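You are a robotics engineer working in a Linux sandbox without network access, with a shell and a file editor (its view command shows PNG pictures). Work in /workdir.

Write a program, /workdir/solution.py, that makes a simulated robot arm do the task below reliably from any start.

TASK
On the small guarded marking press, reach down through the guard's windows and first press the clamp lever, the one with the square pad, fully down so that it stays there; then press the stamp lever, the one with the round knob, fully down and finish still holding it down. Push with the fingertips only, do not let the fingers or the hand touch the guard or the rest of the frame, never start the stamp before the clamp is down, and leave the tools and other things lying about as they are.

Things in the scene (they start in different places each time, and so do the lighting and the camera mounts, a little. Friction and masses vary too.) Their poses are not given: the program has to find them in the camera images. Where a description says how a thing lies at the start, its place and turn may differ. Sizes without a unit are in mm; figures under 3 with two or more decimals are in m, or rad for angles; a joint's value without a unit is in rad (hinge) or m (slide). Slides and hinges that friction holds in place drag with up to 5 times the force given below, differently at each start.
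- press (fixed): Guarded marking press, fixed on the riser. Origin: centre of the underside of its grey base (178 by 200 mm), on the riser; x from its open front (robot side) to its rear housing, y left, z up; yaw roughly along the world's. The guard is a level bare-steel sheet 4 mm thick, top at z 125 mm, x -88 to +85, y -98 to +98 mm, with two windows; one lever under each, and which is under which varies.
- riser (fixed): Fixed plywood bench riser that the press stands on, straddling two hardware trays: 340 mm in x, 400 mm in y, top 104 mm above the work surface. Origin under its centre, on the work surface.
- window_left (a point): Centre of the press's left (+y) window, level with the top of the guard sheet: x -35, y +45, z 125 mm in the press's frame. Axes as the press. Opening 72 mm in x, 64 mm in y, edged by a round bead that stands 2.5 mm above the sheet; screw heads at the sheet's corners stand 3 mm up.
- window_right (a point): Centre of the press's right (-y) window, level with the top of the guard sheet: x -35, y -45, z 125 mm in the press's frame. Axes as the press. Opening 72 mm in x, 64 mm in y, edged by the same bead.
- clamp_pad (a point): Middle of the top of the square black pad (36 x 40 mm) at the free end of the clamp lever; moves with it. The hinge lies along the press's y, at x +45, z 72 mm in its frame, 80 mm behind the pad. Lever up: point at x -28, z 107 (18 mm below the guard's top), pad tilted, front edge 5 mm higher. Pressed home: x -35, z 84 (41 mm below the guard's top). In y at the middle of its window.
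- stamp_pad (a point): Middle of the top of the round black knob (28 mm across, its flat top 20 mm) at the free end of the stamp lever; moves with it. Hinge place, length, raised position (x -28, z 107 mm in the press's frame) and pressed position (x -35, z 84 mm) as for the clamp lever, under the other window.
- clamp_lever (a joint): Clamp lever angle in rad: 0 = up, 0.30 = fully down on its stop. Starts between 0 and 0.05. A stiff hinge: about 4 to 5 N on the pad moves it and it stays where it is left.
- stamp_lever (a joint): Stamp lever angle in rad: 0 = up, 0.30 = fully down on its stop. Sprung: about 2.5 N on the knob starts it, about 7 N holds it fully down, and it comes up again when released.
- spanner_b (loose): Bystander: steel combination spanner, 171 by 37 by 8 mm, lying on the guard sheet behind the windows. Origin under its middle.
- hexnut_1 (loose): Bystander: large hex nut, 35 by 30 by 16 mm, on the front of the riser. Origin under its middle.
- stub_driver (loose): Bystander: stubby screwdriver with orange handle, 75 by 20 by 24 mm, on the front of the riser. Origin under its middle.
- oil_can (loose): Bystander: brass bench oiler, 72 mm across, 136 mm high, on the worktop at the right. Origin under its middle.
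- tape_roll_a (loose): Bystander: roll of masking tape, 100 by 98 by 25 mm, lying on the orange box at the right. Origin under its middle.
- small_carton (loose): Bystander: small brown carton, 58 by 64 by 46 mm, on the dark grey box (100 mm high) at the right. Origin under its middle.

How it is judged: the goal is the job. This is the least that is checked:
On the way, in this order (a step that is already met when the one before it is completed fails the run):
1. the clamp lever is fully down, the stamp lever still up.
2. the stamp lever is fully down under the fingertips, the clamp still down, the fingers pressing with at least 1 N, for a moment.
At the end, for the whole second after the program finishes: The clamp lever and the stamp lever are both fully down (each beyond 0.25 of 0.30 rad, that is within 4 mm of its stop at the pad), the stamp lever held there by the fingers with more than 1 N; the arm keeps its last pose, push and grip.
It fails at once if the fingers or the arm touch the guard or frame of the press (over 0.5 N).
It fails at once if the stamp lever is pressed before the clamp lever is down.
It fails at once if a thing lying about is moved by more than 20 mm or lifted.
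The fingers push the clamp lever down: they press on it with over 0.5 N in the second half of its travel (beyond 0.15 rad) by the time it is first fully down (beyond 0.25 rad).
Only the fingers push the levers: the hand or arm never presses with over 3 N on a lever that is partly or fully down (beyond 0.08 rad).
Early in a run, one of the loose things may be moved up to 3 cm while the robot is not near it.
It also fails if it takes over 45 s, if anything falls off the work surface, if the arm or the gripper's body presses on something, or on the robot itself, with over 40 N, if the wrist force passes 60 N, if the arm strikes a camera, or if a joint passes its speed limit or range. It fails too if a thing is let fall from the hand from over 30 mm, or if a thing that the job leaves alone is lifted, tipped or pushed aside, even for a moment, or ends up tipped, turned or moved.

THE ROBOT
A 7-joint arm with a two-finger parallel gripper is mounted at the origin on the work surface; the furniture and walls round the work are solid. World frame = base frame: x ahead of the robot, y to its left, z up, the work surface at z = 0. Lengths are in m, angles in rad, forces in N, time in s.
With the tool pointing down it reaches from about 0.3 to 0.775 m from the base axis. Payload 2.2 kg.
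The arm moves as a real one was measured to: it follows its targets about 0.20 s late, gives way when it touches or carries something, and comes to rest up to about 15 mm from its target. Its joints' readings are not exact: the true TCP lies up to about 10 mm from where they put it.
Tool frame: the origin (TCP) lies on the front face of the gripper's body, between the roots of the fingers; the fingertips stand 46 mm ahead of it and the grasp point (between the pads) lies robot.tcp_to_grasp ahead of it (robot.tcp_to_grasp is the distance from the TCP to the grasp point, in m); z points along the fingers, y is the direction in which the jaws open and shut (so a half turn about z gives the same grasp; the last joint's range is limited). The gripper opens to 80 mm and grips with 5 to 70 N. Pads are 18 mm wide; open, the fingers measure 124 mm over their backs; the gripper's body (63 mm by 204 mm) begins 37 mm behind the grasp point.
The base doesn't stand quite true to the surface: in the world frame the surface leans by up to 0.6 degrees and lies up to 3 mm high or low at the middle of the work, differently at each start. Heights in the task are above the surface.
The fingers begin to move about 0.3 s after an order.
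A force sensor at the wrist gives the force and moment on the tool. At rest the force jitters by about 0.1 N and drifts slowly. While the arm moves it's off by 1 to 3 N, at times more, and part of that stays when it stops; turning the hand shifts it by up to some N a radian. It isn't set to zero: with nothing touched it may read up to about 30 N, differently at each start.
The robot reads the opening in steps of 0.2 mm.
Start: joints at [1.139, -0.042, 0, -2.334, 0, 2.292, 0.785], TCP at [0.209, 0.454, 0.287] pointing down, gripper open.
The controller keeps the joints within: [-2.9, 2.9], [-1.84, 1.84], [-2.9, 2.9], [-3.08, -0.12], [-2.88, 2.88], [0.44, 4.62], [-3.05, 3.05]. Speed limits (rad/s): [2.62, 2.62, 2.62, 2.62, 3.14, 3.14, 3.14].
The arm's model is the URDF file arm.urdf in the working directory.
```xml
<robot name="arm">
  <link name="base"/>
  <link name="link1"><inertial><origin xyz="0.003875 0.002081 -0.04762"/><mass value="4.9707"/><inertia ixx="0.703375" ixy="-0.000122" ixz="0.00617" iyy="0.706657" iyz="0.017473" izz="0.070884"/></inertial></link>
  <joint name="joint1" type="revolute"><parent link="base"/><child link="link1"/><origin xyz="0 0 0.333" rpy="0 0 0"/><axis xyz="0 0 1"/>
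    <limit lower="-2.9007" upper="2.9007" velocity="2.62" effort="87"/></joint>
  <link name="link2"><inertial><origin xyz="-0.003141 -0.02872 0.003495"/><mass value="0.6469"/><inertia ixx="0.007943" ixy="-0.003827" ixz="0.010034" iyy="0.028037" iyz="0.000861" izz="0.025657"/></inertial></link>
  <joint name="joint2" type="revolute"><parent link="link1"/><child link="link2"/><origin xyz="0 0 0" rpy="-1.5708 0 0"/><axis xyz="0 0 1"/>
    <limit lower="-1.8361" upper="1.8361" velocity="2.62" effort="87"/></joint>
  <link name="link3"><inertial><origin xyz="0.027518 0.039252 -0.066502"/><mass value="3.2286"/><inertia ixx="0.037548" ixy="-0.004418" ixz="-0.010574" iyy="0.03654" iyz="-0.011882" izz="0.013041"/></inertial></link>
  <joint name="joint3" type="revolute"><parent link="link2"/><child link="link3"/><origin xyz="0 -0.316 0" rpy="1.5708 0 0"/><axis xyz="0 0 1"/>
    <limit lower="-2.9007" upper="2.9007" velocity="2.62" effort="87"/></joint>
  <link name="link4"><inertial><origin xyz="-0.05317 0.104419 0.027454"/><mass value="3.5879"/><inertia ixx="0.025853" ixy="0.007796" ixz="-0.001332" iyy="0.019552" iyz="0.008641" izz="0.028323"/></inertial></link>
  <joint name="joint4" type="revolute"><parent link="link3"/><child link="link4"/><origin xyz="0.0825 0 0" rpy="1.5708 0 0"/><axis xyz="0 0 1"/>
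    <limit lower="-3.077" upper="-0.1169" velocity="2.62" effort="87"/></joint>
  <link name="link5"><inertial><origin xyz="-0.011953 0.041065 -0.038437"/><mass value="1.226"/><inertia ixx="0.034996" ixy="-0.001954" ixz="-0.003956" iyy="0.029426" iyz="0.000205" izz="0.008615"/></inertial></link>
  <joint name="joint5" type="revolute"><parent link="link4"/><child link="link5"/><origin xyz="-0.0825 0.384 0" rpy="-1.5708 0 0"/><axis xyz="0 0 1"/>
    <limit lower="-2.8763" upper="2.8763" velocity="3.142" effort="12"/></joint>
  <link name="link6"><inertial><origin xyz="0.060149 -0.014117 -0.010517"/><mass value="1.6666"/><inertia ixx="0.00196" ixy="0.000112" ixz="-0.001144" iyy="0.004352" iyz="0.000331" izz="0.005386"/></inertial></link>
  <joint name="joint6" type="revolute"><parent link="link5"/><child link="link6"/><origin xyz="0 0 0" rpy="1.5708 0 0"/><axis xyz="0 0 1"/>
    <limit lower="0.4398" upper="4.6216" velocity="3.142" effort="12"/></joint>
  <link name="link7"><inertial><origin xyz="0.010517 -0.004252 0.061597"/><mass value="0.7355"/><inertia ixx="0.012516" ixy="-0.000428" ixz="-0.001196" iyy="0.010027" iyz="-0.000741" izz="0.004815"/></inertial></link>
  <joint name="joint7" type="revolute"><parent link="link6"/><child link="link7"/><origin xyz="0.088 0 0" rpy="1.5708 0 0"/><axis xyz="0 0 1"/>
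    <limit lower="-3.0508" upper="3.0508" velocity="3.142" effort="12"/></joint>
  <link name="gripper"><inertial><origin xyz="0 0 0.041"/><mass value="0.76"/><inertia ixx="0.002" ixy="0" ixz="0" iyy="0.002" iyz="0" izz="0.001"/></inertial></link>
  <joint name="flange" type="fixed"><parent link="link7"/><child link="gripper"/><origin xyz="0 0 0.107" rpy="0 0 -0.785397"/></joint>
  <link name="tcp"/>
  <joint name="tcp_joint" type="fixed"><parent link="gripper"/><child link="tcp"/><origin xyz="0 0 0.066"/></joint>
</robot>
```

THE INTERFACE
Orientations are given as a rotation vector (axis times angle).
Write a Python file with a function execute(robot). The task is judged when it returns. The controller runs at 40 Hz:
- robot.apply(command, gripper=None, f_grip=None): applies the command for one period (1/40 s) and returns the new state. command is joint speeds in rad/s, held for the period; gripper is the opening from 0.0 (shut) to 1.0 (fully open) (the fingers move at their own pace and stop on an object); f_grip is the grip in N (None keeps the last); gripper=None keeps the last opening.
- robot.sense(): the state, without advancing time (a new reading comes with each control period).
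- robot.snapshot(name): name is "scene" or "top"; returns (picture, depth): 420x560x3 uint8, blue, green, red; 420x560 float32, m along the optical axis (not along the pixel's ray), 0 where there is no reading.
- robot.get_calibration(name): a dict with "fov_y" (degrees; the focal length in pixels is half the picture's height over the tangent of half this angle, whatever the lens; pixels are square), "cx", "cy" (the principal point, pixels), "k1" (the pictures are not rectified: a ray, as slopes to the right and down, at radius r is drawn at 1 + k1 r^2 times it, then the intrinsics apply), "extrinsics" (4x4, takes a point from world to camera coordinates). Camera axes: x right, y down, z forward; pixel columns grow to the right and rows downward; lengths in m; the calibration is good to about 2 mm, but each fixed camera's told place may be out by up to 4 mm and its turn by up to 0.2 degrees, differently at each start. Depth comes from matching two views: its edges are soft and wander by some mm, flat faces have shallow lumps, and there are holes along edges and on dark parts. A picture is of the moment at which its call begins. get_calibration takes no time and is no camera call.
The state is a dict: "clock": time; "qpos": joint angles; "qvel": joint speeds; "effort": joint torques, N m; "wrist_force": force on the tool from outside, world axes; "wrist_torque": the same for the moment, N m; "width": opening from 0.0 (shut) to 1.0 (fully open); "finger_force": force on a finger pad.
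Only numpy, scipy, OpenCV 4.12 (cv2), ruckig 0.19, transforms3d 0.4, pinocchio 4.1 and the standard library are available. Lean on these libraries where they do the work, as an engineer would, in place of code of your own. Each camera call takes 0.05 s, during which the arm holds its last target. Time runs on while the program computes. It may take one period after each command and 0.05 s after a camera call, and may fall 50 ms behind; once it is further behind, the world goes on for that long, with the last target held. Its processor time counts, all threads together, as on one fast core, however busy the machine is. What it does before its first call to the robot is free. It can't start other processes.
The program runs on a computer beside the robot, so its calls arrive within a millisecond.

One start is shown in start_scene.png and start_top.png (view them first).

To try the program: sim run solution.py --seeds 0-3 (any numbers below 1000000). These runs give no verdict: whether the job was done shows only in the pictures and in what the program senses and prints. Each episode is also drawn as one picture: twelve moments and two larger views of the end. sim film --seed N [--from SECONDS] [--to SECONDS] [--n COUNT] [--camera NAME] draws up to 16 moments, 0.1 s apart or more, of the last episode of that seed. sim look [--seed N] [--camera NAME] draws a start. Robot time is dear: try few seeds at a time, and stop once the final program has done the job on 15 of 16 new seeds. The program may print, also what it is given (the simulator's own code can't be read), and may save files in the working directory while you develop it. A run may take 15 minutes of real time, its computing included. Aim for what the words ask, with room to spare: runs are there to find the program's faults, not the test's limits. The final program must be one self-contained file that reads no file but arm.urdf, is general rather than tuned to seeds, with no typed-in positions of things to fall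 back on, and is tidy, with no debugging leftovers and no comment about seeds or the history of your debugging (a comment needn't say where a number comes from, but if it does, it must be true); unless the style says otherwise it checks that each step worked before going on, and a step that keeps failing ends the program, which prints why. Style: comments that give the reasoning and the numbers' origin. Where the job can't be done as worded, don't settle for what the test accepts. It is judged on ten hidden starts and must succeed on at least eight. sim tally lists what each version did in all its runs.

View /workdir/start_scene.png

View /workdir/start_top.png

```bash
cd /workdir; ls -la; sim --help; sim run --help; cat arm.urdf | tail -8; nproc
```

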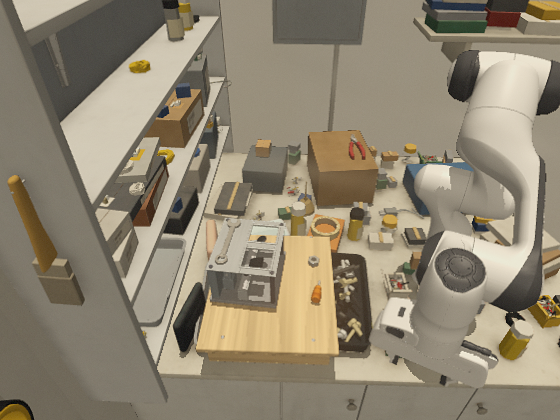

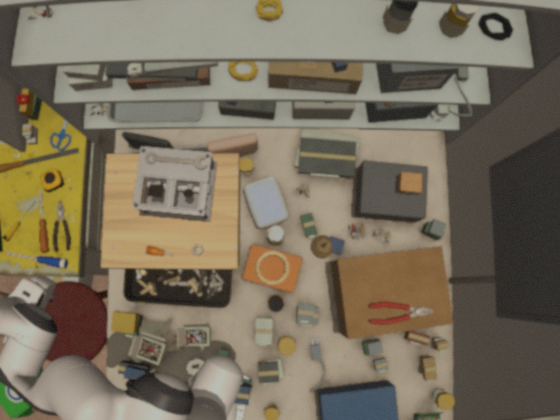

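```text
total 700
drwxr-xr-x  3 agent agent   4096 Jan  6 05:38 .
drwxr-xr-x 23 root  root    4096 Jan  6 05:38 ..
-rw-r--r--  1 agent agent   3567 Jan  1  1970 arm.urdf
drwxr-xr-x  2 agent agent   4096 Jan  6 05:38 pics
-rw-r--r--  1 agent agent 351956 Jan  1  1970 start_scene.png
-rw-r--r--  1 agent agent 347364 Jan  1  1970 start_top.png
usage: sim [-h] {run,look,film,tally} ...

positional arguments:
  {run,look,film,tally}

options:
  -h, --help            show this help message and exit
usage: sim run [-h] [--seeds SEEDS] [--film] program

positional arguments:
  program

options:
  -h, --help     show this help message and exit
  --seeds SEEDS
  --film
  <link name="link7"><inertial><origin xyz="0.010517 -0.004252 0.061597"/><mass value="0.7355"/><inertia ixx="0.012516" ixy="-0.000428" ixz="-0.001196" iyy="0.010027" iyz="-0.000741" izz="0.004815"/></inertial></link>
  <joint name="joint7" type="revolute"><parent link="link6"/><child link="link7"/><origin xyz="0.088 0 0" rpy="1.5708 0 0"/><axis xyz="0 0 1"/>
    <limit lower="-3.0508" upper="3.0508" velocity="3.142" effort="12"/></joint>
  <link name="gripper"><inertial><origin xyz="0 0 0.041"/><mass value="0.76"/><inertia ixx="0.002" ixy="0" ixz="0" iyy="0.002" iyz="0" izz="0.001"/></inertial></link>
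  <joint name="flange" type="fixed"><parent link="link7"/><child link="gripper"/><origin xyz="0 0 0.107" rpy="0 0 -0.785397"/></joint>
  <link name="tcp"/>
  <joint name="tcp_joint" type="fixed"><parent link="gripper"/><child link="tcp"/><origin xyz="0 0 0.066"/></joint>
</robot>4
```

```bash
cd /workdir; mkdir -p d; cat > cap.py <<'E'
import numpy as np, pickle, os
def execute(robot):
    D={'st':robot.sense(),'g':robot.tcp_to_grasp}
    for n in('top','scene'):
        D[n]=[robot.snapshot(n) for _ in range(4)]; D[n+'c']=robot.get_calibration(n)
    print(D['st'],D['g'],D['topc'],D['scenec'],[a for a in dir(robot) if a[0]!='_'])
    k='%.5f'%abs(D['topc']['extrinsics'][0][3]); print(k)
    pickle.dump(D,open('d/cap_%s.pk'%k,'wb'))
E
time sim run cap.py --seeds 0-5; ls d pics; sim look --help; sim film --help
```

```text
seed 0: ran (1.7 s)
  peaks (forces smoothed over 0.04 s; joint_speed as a share of its limit): {'wrist_N': 0.04, 'joint_speed': 0.0}
  printed:
    {'clock': 0.0, 'qpos': array([ 1.13889838e+00, -4.06145298e-02, -1.30790607e-05, -2.33364151e+00,
           -1.09531353e-07,  2.29231534e+00,  7.85403542e-01]), 'qvel': array([-0.00128805, -0.00041935, -0.00127854, -0.00023928,  0.00011276,
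            0.00201595,  0.00015577]), 'effort': array([-6.07204109e-02, -2.69773819e+01, -8.80483896e-02,  2.06538789e+01,
            4.66032411e-01,  2.26372673e+00, -1.97630576e-03]), 'wrist_force': array([ 2.95141322,  5.67188611, -9.50036235]), 'wrist_torque': array([ 0.13507102, -0.17605206, -0.06471185]), 'finger_force': 0.0, 'width': 0.9997267080745342} 0.0374 {'fov_y': 45.74591218140144, 'cx': 268.9132909238747, 'cy': 211.45935839679913, 'k1': -0.16991270824908847, 'extrinsics': array([[ 0.00407301, -0.99998547, -0.00353232, -0.12573597],
           [-0.99273848, -0.00361876, -0.12023814,  0.50286342],
           [ 0.12022361,  0.0039964 , -0.99273879,  1.47105321],
           [ 0.        ,  0.        ,  0.        ,  1.        ]])} {'fov_y': 56.84458777743294, 'cx': 284.1770153039595, 'cy': 204.37588749637206, 'k1': -0.017847476350102087, 'extrinsics': array([[-0.99984203, -0.00348949, -0.01742781,  0.45852795],
           [ 0.01110694,  0.64283634, -0.76592302,  0.20788721],
           [ 0.01387591, -0.7659956 , -0.64269604,  1.2151813 ],
           [ 0.        ,  0.        ,  0.        ,  1.        ]])} ['Unreachable', 'apply', 'get_calibration', 'sense', 'snapshot', 'tcp_to_grasp']
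    0.12574
seed 1: ran (1.7 s)
  peaks (forces smoothed over 0.04 s; joint_speed as a share of its limit): {'wrist_N': 0.02, 'joint_speed': 0.0}
  printed:
    {'clock': 0.0, 'qpos': array([ 1.13890049e+00, -4.06039592e-02,  3.52824879e-05, -2.33364161e+00,
            6.10803333e-07,  2.29232170e+00,  7.85399159e-01]), 'qvel': array([-0.00109288,  0.00030805,  0.00138356,  0.00135946,  0.00074029,
            0.00121622,  0.0006474 ]), 'effort': array([-2.04802735e-01, -2.67709007e+01, -2.34037788e-01,  2.07600048e+01,
            4.78624195e-01,  2.28301706e+00, -1.55328493e-03]), 'wrist_force': array([ 0.84443605, -5.4076951 , -2.44981095]), 'wrist_torque': array([-0.05685173,  0.01603597, -0.06858935]), 'finger_force': 0.0, 'width': 0.9997267080745342} 0.0374 {'fov_y': 45.74591218140144, 'cx': 268.9132909238747, 'cy': 211.45935839679913, 'k1': -0.16991270824908847, 'extrinsics': array([[-0.01925576, -0.99979459,  0.00632401, -0.13500872],
           [-0.99588148,  0.01861913, -0.0887322 ,  0.47297005],
           [ 0.08859622, -0.00800657, -0.99603544,  1.4788466 ],
           [ 0.        ,  0.        ,  0.        ,  1.        ]])} {'fov_y': 56.84458777743294, 'cx': 284.1770153039595, 'cy': 204.37588749637206, 'k1': -0.017847476350102087, 'extrinsics': array([[-0.99883201, -0.04794965,  0.00595431,  0.49551845],
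           [-0.03556494,  0.64617978, -0.7623561 ,  0.20499967],
           [ 0.03270716, -0.76167744, -0.64713037,  1.2223995 ],
           [ 0.        ,  0.        ,  0.        ,  1.        ]])} ['Unreachable', 'apply', 'get_calibration', 'sense', 'snapshot', 'tcp_to_grasp']
    0.13501
seed 2: ran (1.7 s)
  peaks (forces smoothed over 0.04 s; joint_speed as a share of its limit): {'wrist_N': 0.03, 'joint_speed': 0.0}
  printed:
    {'clock': 0.0, 'qpos': array([ 1.13890328e+00, -4.06143467e-02, -2.74097314e-05, -2.33364223e+00,
           -1.67171732e-06,  2.29232259e+00,  7.85400530e-01]), 'qvel': array([ 7.83759652e-04,  5.69392511e-05,  7.27026344e-04, -1.00025457e-03,
            5.69167068e-04,  2.27238777e-04,  9.86630865e-05]), 'effort': array([-2.52468714e-02, -2.70220614e+01, -5.92200022e-02,  2.06312165e+01,
            4.66848239e-01,  2.26047484e+00, -1.05780041e-02]), 'wrist_force': array([-0.22067606, -2.06024042, -8.15309272]), 'wrist_torque': array([ 0.08120729,  0.10983589, -0.03103854]), 'finger_force': 0.0, 'width': 0.9997267080745342} 0.0374 {'fov_y': 45.74591218140144, 'cx': 268.9132909238747, 'cy': 211.45935839679913, 'k1': -0.16991270824908847, 'extrinsics': array([[-0.02894814, -0.99950076, -0.01265818, -0.12158502],
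           [-0.99260104,  0.0302376 , -0.11759619,  0.49007701],
           [ 0.11792024,  0.00916034, -0.99298082,  1.49481776],
           [ 0.        ,  0.        ,  0.        ,  1.        ]])} {'fov_y': 56.84458777743294, 'cx': 284.1770153039595, 'cy': 204.37588749637206, 'k1': -0.017847476350102087, 'extrinsics': array([[-0.99911215, -0.04209546,  0.00169645,  0.46489763],
           [-0.02871449,  0.65095164, -0.75857593,  0.22033023],
           [ 0.03082829, -0.75795114, -0.65158245,  1.21297386],
           [ 0.        ,  0.        ,  0.        ,  1.        ]])} ['Unreachable', 'apply', 'get_calibration', 'sense', 'snapshot', 'tcp_to_grasp']
    0.12159
seed 3: ran (1.7 s)
  peaks (forces smoothed over 0.04 s; joint_speed as a share of its limit): {'wrist_N': 0.02, 'joint_speed': 0.0}
  printed:
    {'clock': 0.0, 'qpos': array([ 1.13890139e+00, -4.06144958e-02, -1.23220317e-04, -2.33364341e+00,
            3.43650286e-06,  2.29232018e+00,  7.85400941e-01]), 'qvel': array([ 1.20228527e-04,  1.09211626e-03, -4.30909587e-04, -6.64461377e-04,
           -2.96944943e-04, -5.21042190e-04, -1.91414789e-05]), 'effort': array([ 2.38986047e-01, -2.70124002e+01,  2.11858680e-01,  2.06267855e+01,
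            4.63233845e-01,  2.26511047e+00, -2.13396322e-03]), 'wrist_force': array([ 2.67732001, -0.00511288,  0.26106817]), 'wrist_torque': array([-0.00032708, -0.03862426, -0.02109349]), 'finger_force': 0.0, 'width': 0.9997267080745342} 0.0374 {'fov_y': 45.74591218140144, 'cx': 268.9132909238747, 'cy': 211.45935839679913, 'k1': -0.16991270824908847, 'extrinsics': array([[-0.01247218, -0.99989226, -0.00774082, -0.12857259],
           [-0.99341341,  0.01327248, -0.11381405,  0.48394094],
           [ 0.11390453,  0.00627033, -0.99347191,  1.48834875],
           [ 0.        ,  0.        ,  0.        ,  1.        ]])} {'fov_y': 56.84458777743294, 'cx': 284.1770153039595, 'cy': 204.37588749637206, 'k1': -0.017847476350102087, 'extrinsics': array([[-0.9989226 , -0.04600229,  0.00611827,  0.46550146],
           [-0.03440333,  0.64558924, -0.76290953,  0.22018329],
           [ 0.0311457 , -0.76229806, -0.64647631,  1.22176326],
           [ 0.        ,  0.        ,  0.        ,  1.        ]])} ['Unreachable', 'apply', 'get_calibration', 'sense', 'snapshot', 'tcp_to_grasp']
    0.12857
seed 4: ran (1.7 s)
  peaks (forces smoothed over 0.04 s; joint_speed as a share of its limit): {'wrist_N': 0.02, 'joint_speed': 0.0}
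  printed:
    {'clock': 0.0, 'qpos': array([ 1.13890095e+00, -4.06038578e-02,  9.56474491e-06, -2.33363877e+00,
            7.47657255e-07,  2.29232051e+00,  7.85396483e-01]), 'qvel': array([-4.15364683e-04, -3.21694282e-04, -5.75418782e-04,  6.90017879e-04,
            6.60295162e-04, -7.08836645e-05,  5.88646243e-05]), 'effort': array([-1.27498341e-01, -2.67827673e+01, -1.65705064e-01,  2.07534029e+01,
            4.69054825e-01,  2.29090852e+00, -1.22243780e-02]), 'wrist_force': array([-6.66965668, -0.56297846, -2.01451546]), 'wrist_torque': array([ 0.01428907,  0.19962051, -0.07141241]), 'finger_force': 0.0, 'width': 0.9997267080745342} 0.0374 {'fov_y': 45.74591218140144, 'cx': 268.9132909238747, 'cy': 211.45935839679913, 'k1': -0.16991270824908847, 'extrinsics': array([[-0.0314343 , -0.99948314,  0.00673284, -0.13120129],
           [-0.9927182 ,  0.03043641, -0.11655127,  0.51378446],
           [ 0.11628611, -0.01034752, -0.99316185,  1.46528445],
           [ 0.        ,  0.        ,  0.        ,  1.        ]])} {'fov_y': 56.84458777743294, 'cx': 284.1770153039595, 'cy': 204.37588749637206, 'k1': -0.017847476350102087, 'extrinsics': array([[-0.99891087, -0.04511141,  0.01191812,  0.48165082],
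           [-0.03824454,  0.64528012, -0.76298815,  0.22131941],
           [ 0.02672894, -0.76261296, -0.64630259,  1.24252776],
           [ 0.        ,  0.        ,  0.        ,  1.        ]])} ['Unreachable', 'apply', 'get_calibration', 'sense', 'snapshot', 'tcp_to_grasp']
    0.13120
seed 5: ran (1.7 s)
  peaks (forces smoothed over 0.04 s; joint_speed as a share of its limit): {'wrist_N': 0.03, 'joint_speed': 0.0}
  printed:
    {'clock': 0.0, 'qpos': array([ 1.13890135e+00, -4.06173546e-02, -4.05519544e-06, -2.33364538e+00,
            1.42343504e-06,  2.29231663e+00,  7.85395911e-01]), 'qvel': array([-0.00063017, -0.00097553,  0.00067739, -0.0001945 ,  0.00073701,
           -0.00157042, -0.00072645]), 'effort': array([-8.75471072e-02, -2.70451839e+01, -1.22122669e-01,  2.06126171e+01,
            4.62326685e-01,  2.25735064e+00,  1.50179854e-03]), 'wrist_force': array([ 1.29760885, -6.67116151, -1.3045262 ]), 'wrist_torque': array([-0.39512003, -0.13064701,  0.28722736]), 'finger_force': 0.0, 'width': 0.9997267080745342} 0.0374 {'fov_y': 45.74591218140144, 'cx': 268.9132909238747, 'cy': 211.45935839679913, 'k1': -0.16991270824908847, 'extrinsics': array([[-0.01843362, -0.9998043 , -0.00718053, -0.13034074],
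           [-0.99171934,  0.01919652, -0.12698129,  0.49669343],
           [ 0.12709428,  0.00478035, -0.99187912,  1.49073773],
           [ 0.        ,  0.        ,  0.        ,  1.        ]])} {'fov_y': 56.84458777743294, 'cx': 284.1770153039595, 'cy': 204.37588749637206, 'k1': -0.017847476350102087, 'extrinsics': array([[-0.99863392, -0.05115596, -0.0106471 ,  0.49681438],
           [-0.02418144,  0.63308569, -0.77370393,  0.22505287],
           [ 0.04632009, -0.77238953, -0.63345787,  1.21619788],
           [ 0.        ,  0.        ,  0.        ,  1.        ]])} ['Unreachable', 'apply', 'get_calibration', 'sense', 'snapshot', 'tcp_to_grasp']
    0.13034
6 run
d:
cap_0.12159.pk
cap_0.12574.pk
cap_0.12857.pk
cap_0.13034.pk
cap_0.13120.pk
cap_0.13501.pk

pics:
usage: sim look [-h] [--seed SEED] [--camera CAMERA]

options:
  -h, --help       show this help message and exit
  --seed SEED
  --camera CAMERA
usage: sim film [-h] [--seed SEED] [--from START] [--to STOP] [--n N]
                [--camera CAMERA]

options:
  -h, --help       show this help message and exit
  --seed SEED
  --from START
  --to STOP
  --n N
  --camera CAMERA

real	0m23.339s
user	0m0.020s
sys	0m0.010s
```

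```bash
cd /workdir; i=0; for k in 12574 13501 12159 12857 13120 13034; do mv d/cap_0.$k.pk d/s$i.pk; i=$((i+1)); done
cat > u.py <<'E'
import numpy as np,pickle,cv2
def L(i): return pickle.load(open(f'd/s{i}.pk','rb'))
def rays(c):
    f=210/np.tan(np.radians(c['fov_y'])/2); v,u=np.mgrid[:420,:560]
    d=np.stack([(u-c['cx'])/f,(v-c['cy'])/f],-1); p=d.copy()
    for _ in range(20): p=d/(1+c['k1']*(p**2).sum(-1,keepdims=True))
    return np.dstack([p,np.ones((420,560))])
def cloud(c,dep):
    E=np.array(c['extrinsics']); P=(rays(c)*dep[...,None]-E[:3,3])@E[:3,:3]; P[dep<=0]=np.nan; return P
def proj(c,P):
    E=np.array(c['extrinsics']); q=P@E[:3,:3].T+E[:3,3]; p=q[...,:2]/q[...,2:]
    f=210/np.tan(np.radians(c['fov_y'])/2)
    return p*(1+c['k1']*(p**2).sum(-1,keepdims=True))*f+[c['cx'],c['cy']]
def col(z,a,b):
    im=cv2.applyColorMap(np.clip(np.nan_to_num((z-a)/(b-a))*255,0,255).astype('u1'),cv2.COLORMAP_TURBO); im[np.isnan(z)]=0; return im
E
cat > v.py <<'E'
from u import *
for n,sl in(('top',np.s_[120:240,115:235]),('scene',np.s_[195:315,195:315])):
  rows=[]
  for i in range(6):
    D=L(i); im,d=D[n][0]; P=cloud(D[n+'c'],d)
    print(n,np.linalg.inv(D[n+'c']['extrinsics'])[:3,3], np.median(abs(d-D[n][1][1])[sl]), abs(im*1.-D[n][1][0])[sl].mean())
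    rows.append(np.hstack([cv2.resize(im[sl],None,fx=4,fy=4,interpolation=cv2.INTER_CUBIC),cv2.resize(col(P[...,2][sl],.17,.25),None,fx=4,fy=4,interpolation=0)]))
  cv2.imwrite(f'v_{n}.png',np.vstack([np.hstack(rows[i:i+2]) for i in(0,2,4)]))
E
python3 v.py; sim look --seed 0; sim look --seed 0 --camera foo
```

View /workdir/v_top.png

View /workdir/v_scene.png

```text
top [ 0.32286866 -0.12979331  1.52039081] 0.0039033294 1.4826851851851852
top [ 0.3374022  -0.13194679  1.5158051 ] 0.0038712025 1.6300462962962963
top [ 0.30666203 -0.1500361   1.5404175 ] 0.003785789 1.470763888888889
top [ 0.30962017 -0.14431427  1.5327167 ] 0.0038904548 1.5048611111111112
top [ 0.33552673 -0.13160917  1.51603022] 0.0037109852 1.4483796296296296
top [ 0.30071358 -0.14697626  1.54076649] 0.0041295886 1.4490740740740742
scene [0.43928478 0.7987861  0.94820895] 0.0029290915 1.1021759259259258
scene [0.46224927 0.82236741 0.94438413] 0.002835095 1.2780324074074074
scene [0.43341763 0.79552067 0.95670101] 0.0030519068 1.178912037037037
scene [0.4345223  0.81061393 0.95497287] 0.0029734373 1.2040277777777777
scene [0.45637904 0.82648271 0.96617262] 0.002986908 1.07
scene [0.4452434  0.82231577 0.94982403] 0.003226757 1.1441435185185185
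picture: /workdir/pics/look_1.png
refused: cameras: scene, top
```

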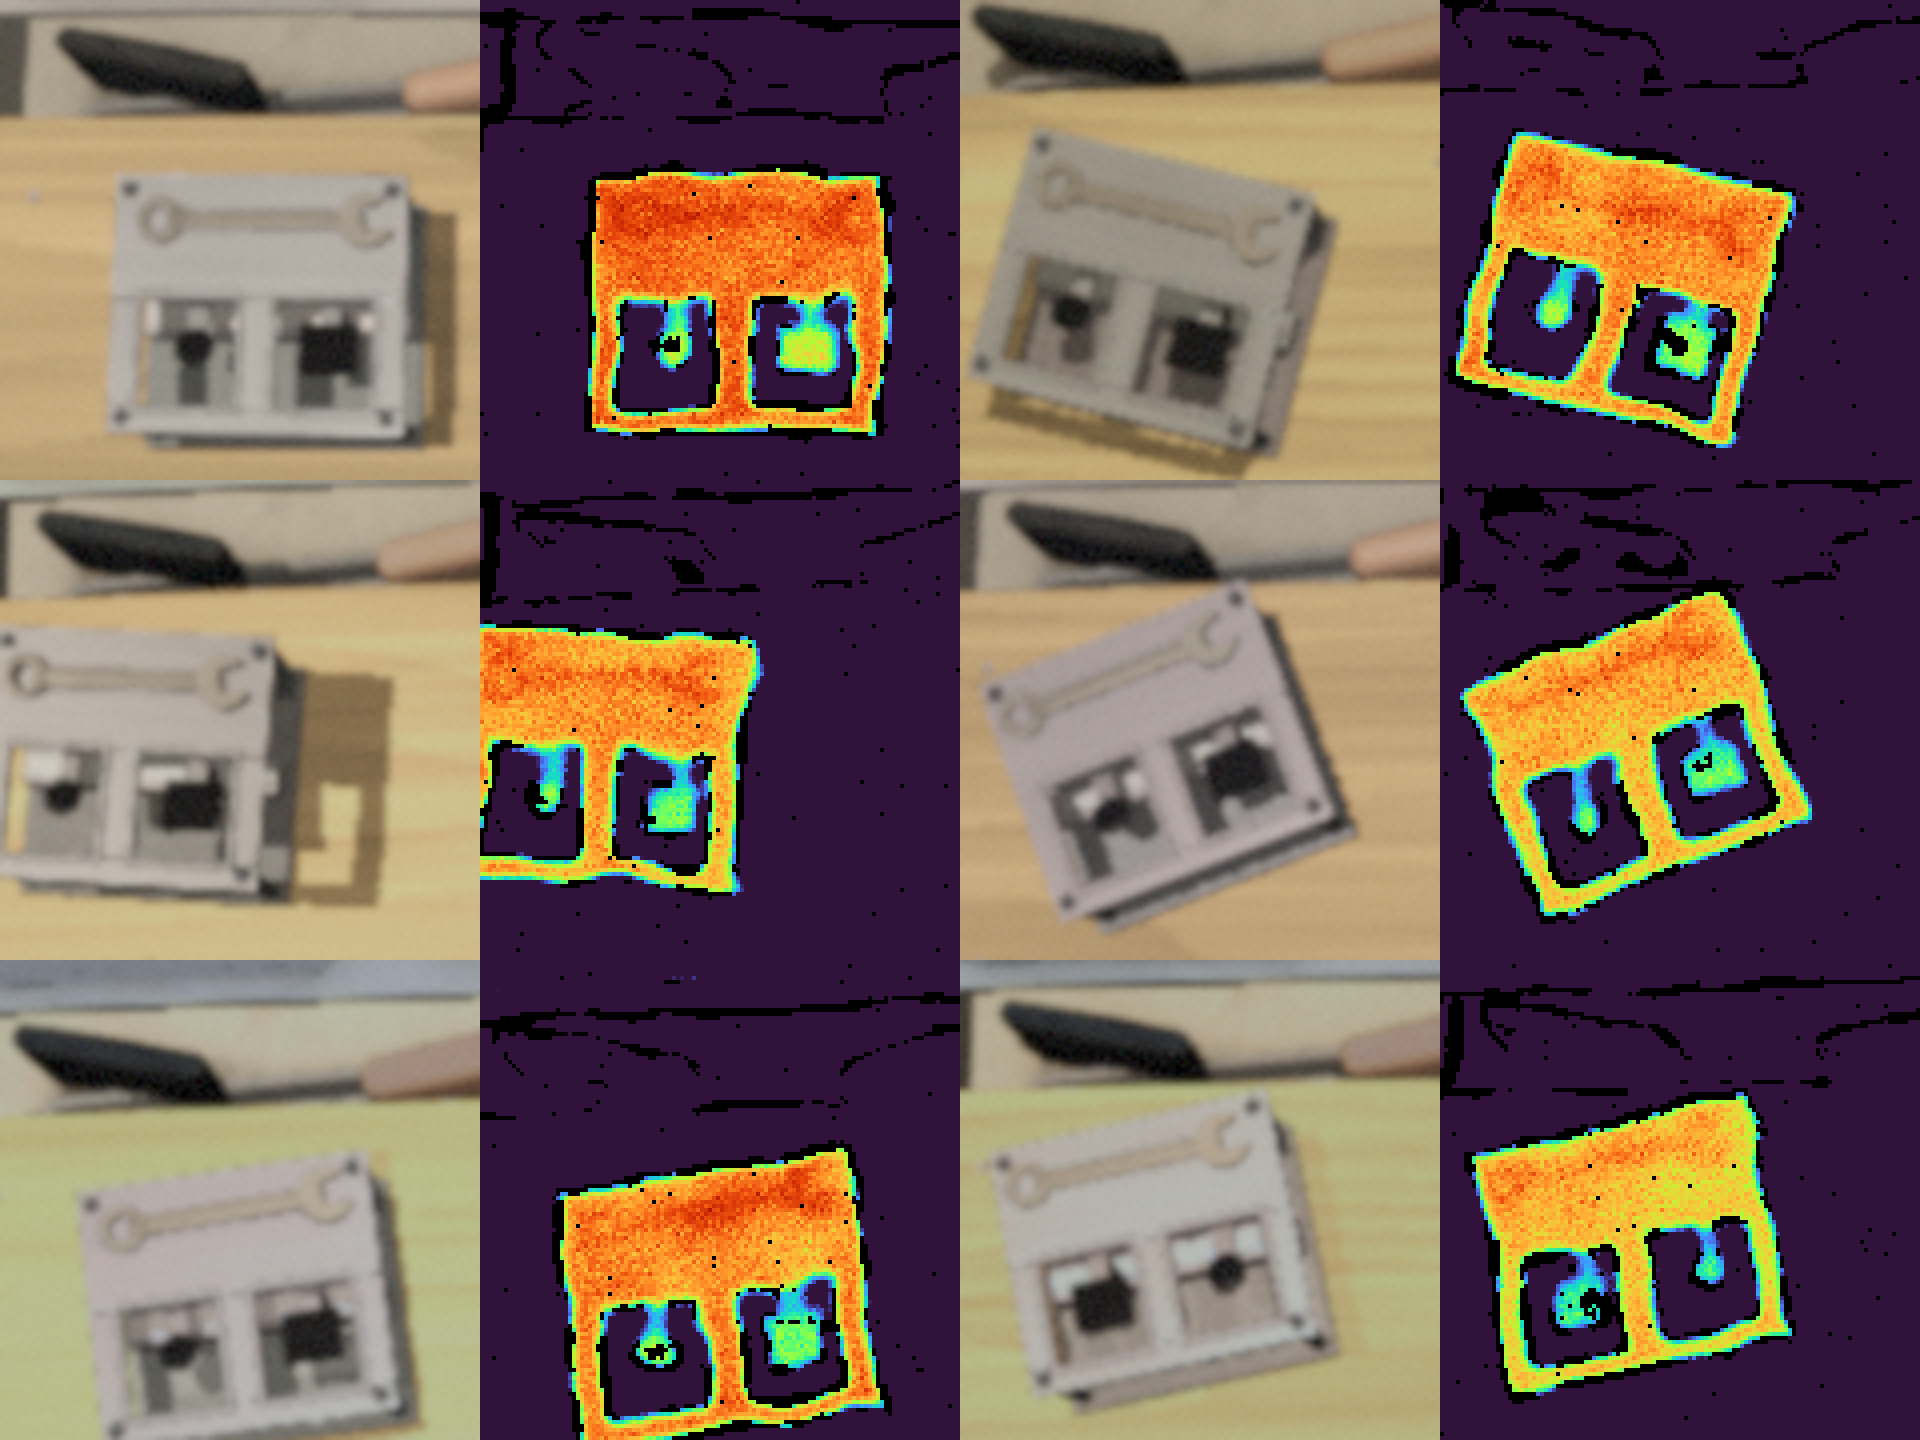

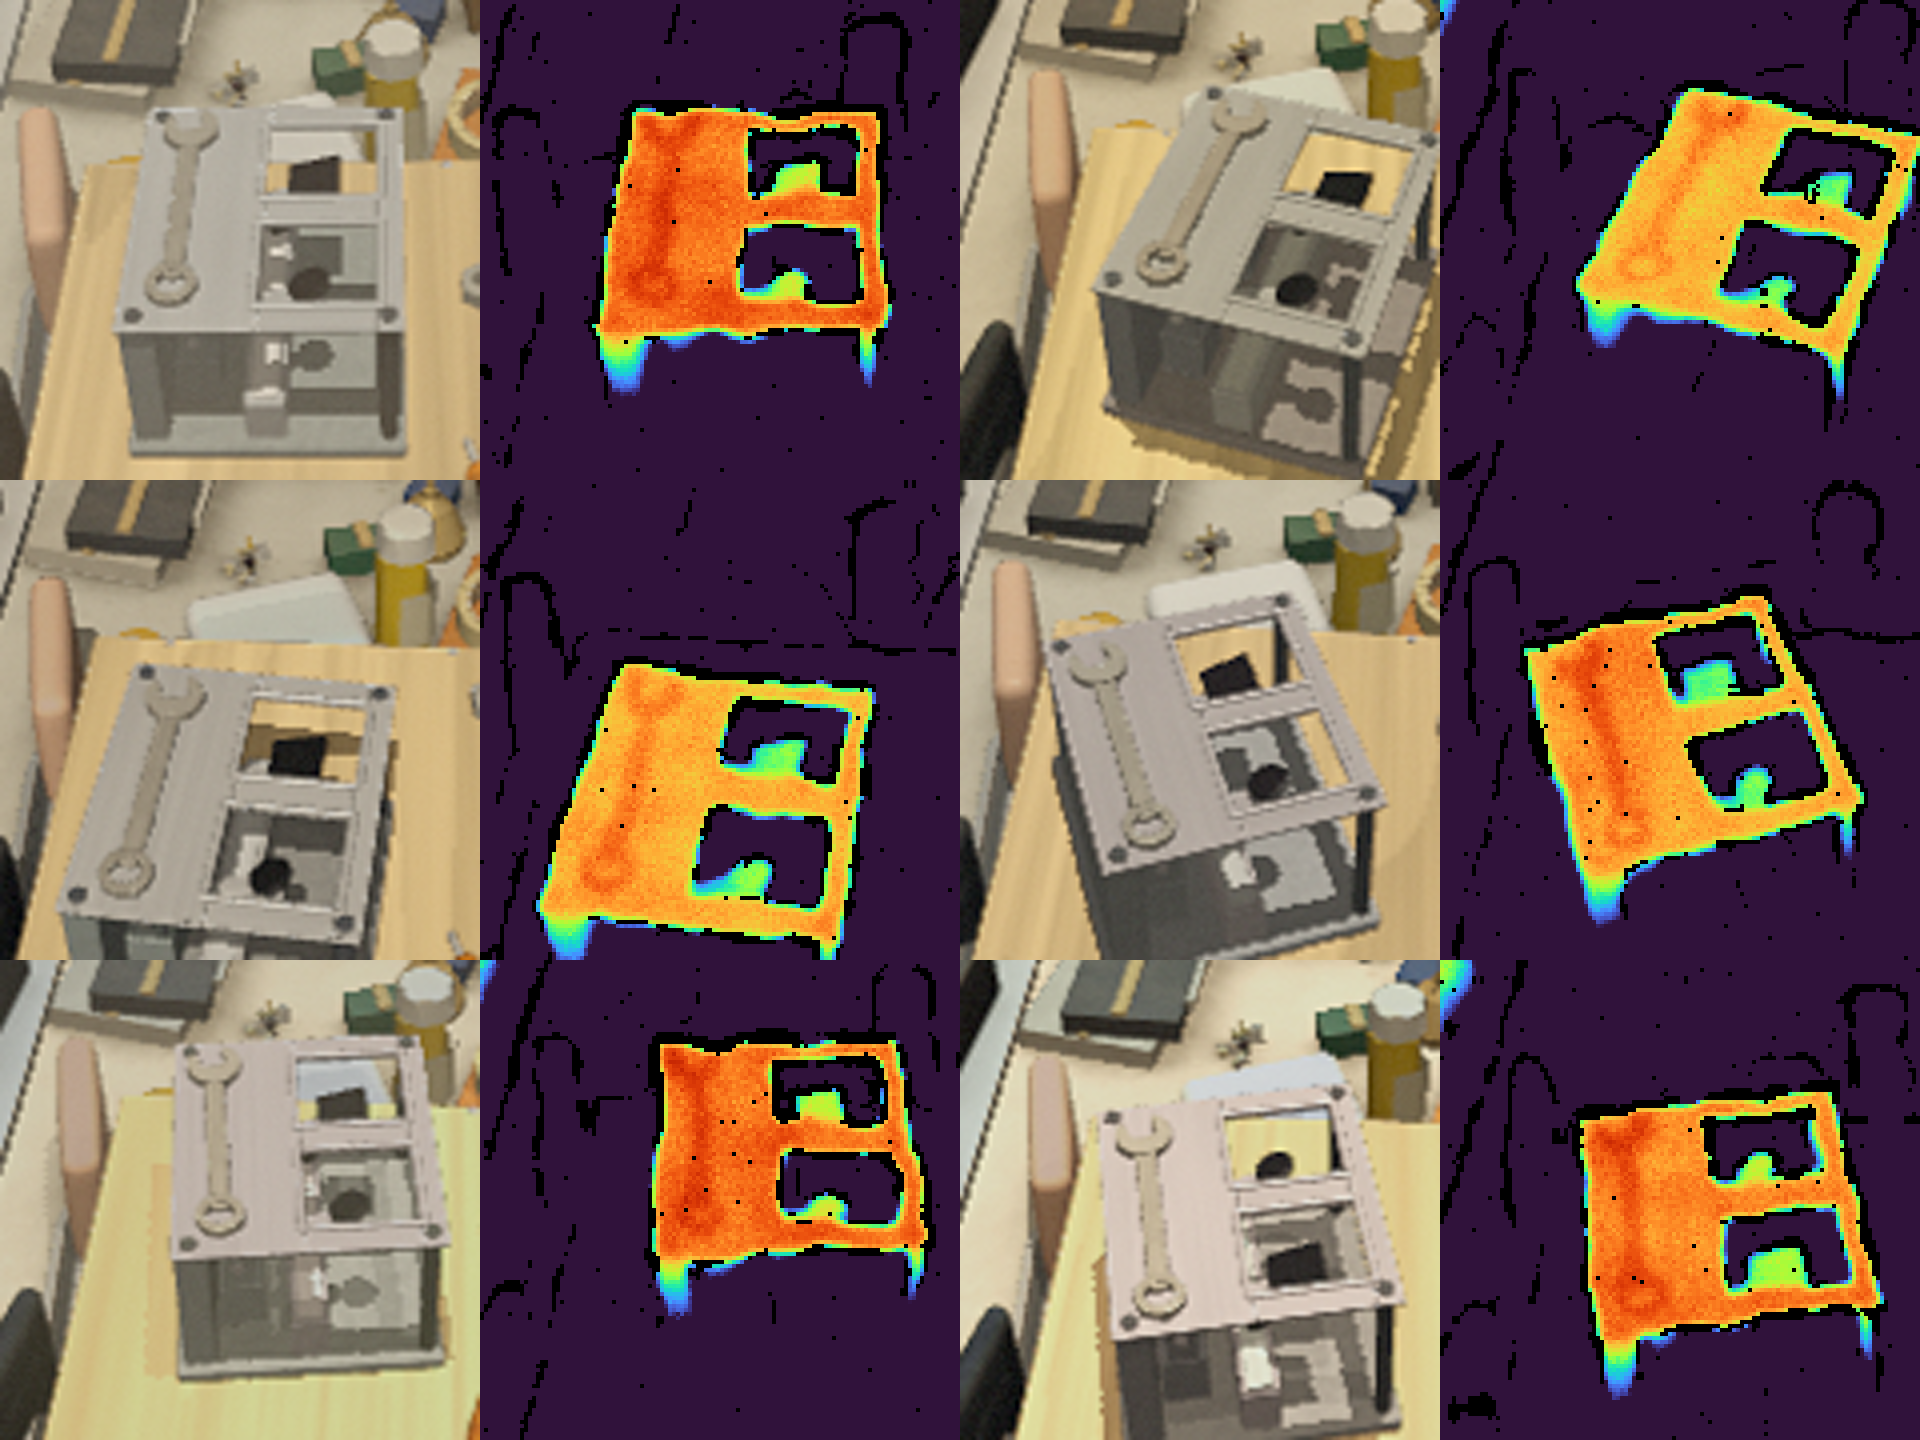

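```bash
cd /workdir; cat > per.py <<'E'
from u import *
from scipy import ndimage, optimize
ZG=.229
def rot(a): return np.array([[np.cos(a),-np.sin(a)],[np.sin(a),np.cos(a)]])
def avg(sh):
    im=np.mean([s[0] for s in sh],0).astype('f4'); d=np.array([s[1] for s in sh]); n=(d>0).sum(0)
    return im,np.where(n*2>=len(sh),d.sum(0)/np.maximum(n,1),0)
def sheet(x,y,m=0):
    return (x>-.088+m)&(x<.085-m)&(abs(y)<.098-m)&~((abs(x+.035)<.036+m)&(abs(abs(y)-.045)<.032+m))
def samp(c,im,P):
    uv=proj(c,P).astype('f4'); return cv2.remap(im,uv[...,0],uv[...,1],cv2.INTER_LINEAR)
def coarse(c,P):
    h=.003; X,Y=np.mgrid[.2:.9:h,-.6:.6:h]
    m=samp(c,(abs(P[...,2]-ZG)<.016).astype('f4'),np.dstack([X,Y,X*0+ZG]))
    g=np.stack(np.mgrid[-50:51,-50:51],-1)*h; best=(-1,)
    for a in np.radians(np.arange(-50,51,2.)):
        l=g@rot(a); r=cv2.matchTemplate(m,sheet(l[...,0],l[...,1]).astype('f4'),cv2.TM_CCOEFF_NORMED)
        i,j=np.unravel_index(r.argmax(),r.shape)
        if r[i,j]>best[0]: best=(r[i,j],np.array([X[i+50,j+50],Y[i+50,j+50]]),a)
    return best
def screws(c,im,xy,a,z):
    out=[]; gray=im.mean(2)
    for s in [(-.079,.089),(-.079,-.089),(.076,.089),(.076,-.089)]:
        g=np.stack(np.mgrid[-50:51,-50:51],-1)*.0005+s; W=g@rot(a).T+xy
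        p=np.log(samp(c,gray,np.dstack([W,np.full(W.shape[:2],z)]))+5)
        b=cv2.GaussianBlur(p,(0,0),2)
        ring=np.array([ndimage.shift(b,(14*np.cos(t),14*np.sin(t)),order=1,mode='nearest') for t in np.arange(12)*np.pi/6])
        sc=ring.min(0)-cv2.GaussianBlur(p,(0,0),3); i,j=np.unravel_index(sc.argmax(),sc.shape)
        lvl=np.median(ring[:,i,j]); w=np.clip(lvl-.35*(lvl-b[i,j])-p,0,None)*(np.linalg.norm(g-g[i,j],axis=-1)<.007)
        out.append(list((W*w[...,None]).sum((0,1))/w.sum())+[sc.max()])
    return np.array(out)
if __name__=='__main__':
  np.set_printoptions(precision=1,suppress=True,linewidth=200)
  for i in range(6):
    D=L(i)
    for n in('top','scene'):
        c=D[n+'c']; im,d=avg(D[n]); P=cloud(c,d); s,xy,a=coarse(c,P)
        l=(P[...,:2]-xy)@rot(a); m=sheet(l[...,0],l[...,1],.007)&(l[...,0]<.03)&(abs(P[...,2]-ZG)<.015); z=np.median(P[m][:,2])
        S=screws(c,im,xy,a,ZG+.002); cen=S[:,:2].mean(0)
        e=(S[2]+S[3]-S[0]-S[1])[:2]/2; f=(S[0]+S[2]-S[1]-S[3])[:2]/2
        print(i,n,'%.2f'%s,xy*1e3,np.degrees(a).round(1),'z%.1f'%(z*1e3),'cen',cen*1e3,'%.1f %.1f | %.2f %.2f'%(np.linalg.norm(e)*1e3,np.linalg.norm(f)*1e3,np.degrees(np.arctan2(e[1],e[0])),np.degrees(np.arctan2(-f[0],f[1]))),(cen-xy)@rot(a)*1e3,S[:,2]*100)
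        a2=np.arctan2(-f[0],f[1]); g=np.stack(np.mgrid[120:-120:-.5,120:-120:-.5],-1)*.001; W=g@rot(a2).T+cen
        R=samp(c,im,np.dstack([W,np.full(W.shape[:2],ZG)])); globals().setdefault('A'+n,[]).append(R)
  o=np.hstack([np.mean(Atop,0),np.mean(Ascene,0)]).astype('u1'); o=cv2.resize(o,None,fx=2,fy=2)
  for k in(0,960):
    for x0,x1,y0,y1 in[(-88,85,-98,98),(-71,1,13,77),(-71,1,-77,-13)]:
        cv2.rectangle(o,(k+int(480-4*y0),int(480-4*(x0+1.5))),(k+int(480-4*y1),int(480-4*(x1+1.5))),(0,0,255),1)
  cv2.imwrite('v.png',o)
E
python3 per.py
```

View /workdir/v.png

```text
0 top 0.92 [524. 114.] 0.0 z231.1 cen [521.4 113.7] 151.6 175.9 | -0.40 -0.22 [-2.6 -0.3] [26.2 25.7 27.9 22.2]
0 scene 0.90 [512. 111.] 0.0 z232.0 cen [512.2 110.6] 152.3 174.5 | -0.01 -0.10 [ 0.2 -0.4] [32.3 10.8 38.6 34.5]
1 top 0.88 [512. 144.] -14.0 z227.6 cen [509.4 140.7] 153.0 183.8 | -12.01 -15.60 [-1.7 -3.8] [25.6 39.1 25.2 23.2]
1 scene 0.90 [518. 144.] -14.0 z224.1 cen [516.1 146.8] 150.6 173.5 | -14.45 -14.93 [-2.5  2.3] [26.9 27.5 34.7 38.5]
2 top 0.87 [536. 195.] -4.0 z226.5 cen [532.1 189.6] 156.7 186.3 | -1.27 -6.37 [-3.5 -5.7] [21.7 34.7 26.8 21.5]
2 scene 0.91 [530. 201.] -4.0 z224.5 cen [529.5 200.6] 150.9 173.0 | -4.52 -4.62 [-0.5 -0.5] [49.4 50.4 58.  49.8]
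3 top 0.86 [530. 147.] 20.0 z223.9 cen [528.8 147.6] 151.2 176.0 | 20.62 20.80 [-0.9  0.9] [29.5 26.8 26.2 24.6]
3 scene 0.92 [533. 156.] 22.0 z226.1 cen [530.8 152.2] 151.3 176.4 | 20.16 20.47 [-3.5 -2.7] [48.4 49.6 45.3 43.9]
4 top 0.91 [515. 105.] 6.0 z228.4 cen [512.9 105.2] 151.2 175.0 | 6.32 6.39 [-2.1  0.4] [25.6 21.6 28.1 25.6]
4 scene 0.90 [518. 105.] 8.0 z231.7 cen [516.3 101.5] 152.8 176.9 | 7.16 6.85 [-2.2 -3.3] [37.  11.7 41.7 28.7]
5 top 0.84 [533. 147.] 10.0 z221.4 cen [528.7 143.9] 159.6 181.0 | 13.70 9.04 [-4.7 -2.3] [26.1 54.4 23.1 27.7]
5 scene 0.90 [539. 147.] 12.0 z230.1 cen [536.7 146.6] 152.5 174.2 | 11.84 11.92 [-2.3  0.1] [44.4 46.8 43.2 44.4]
```

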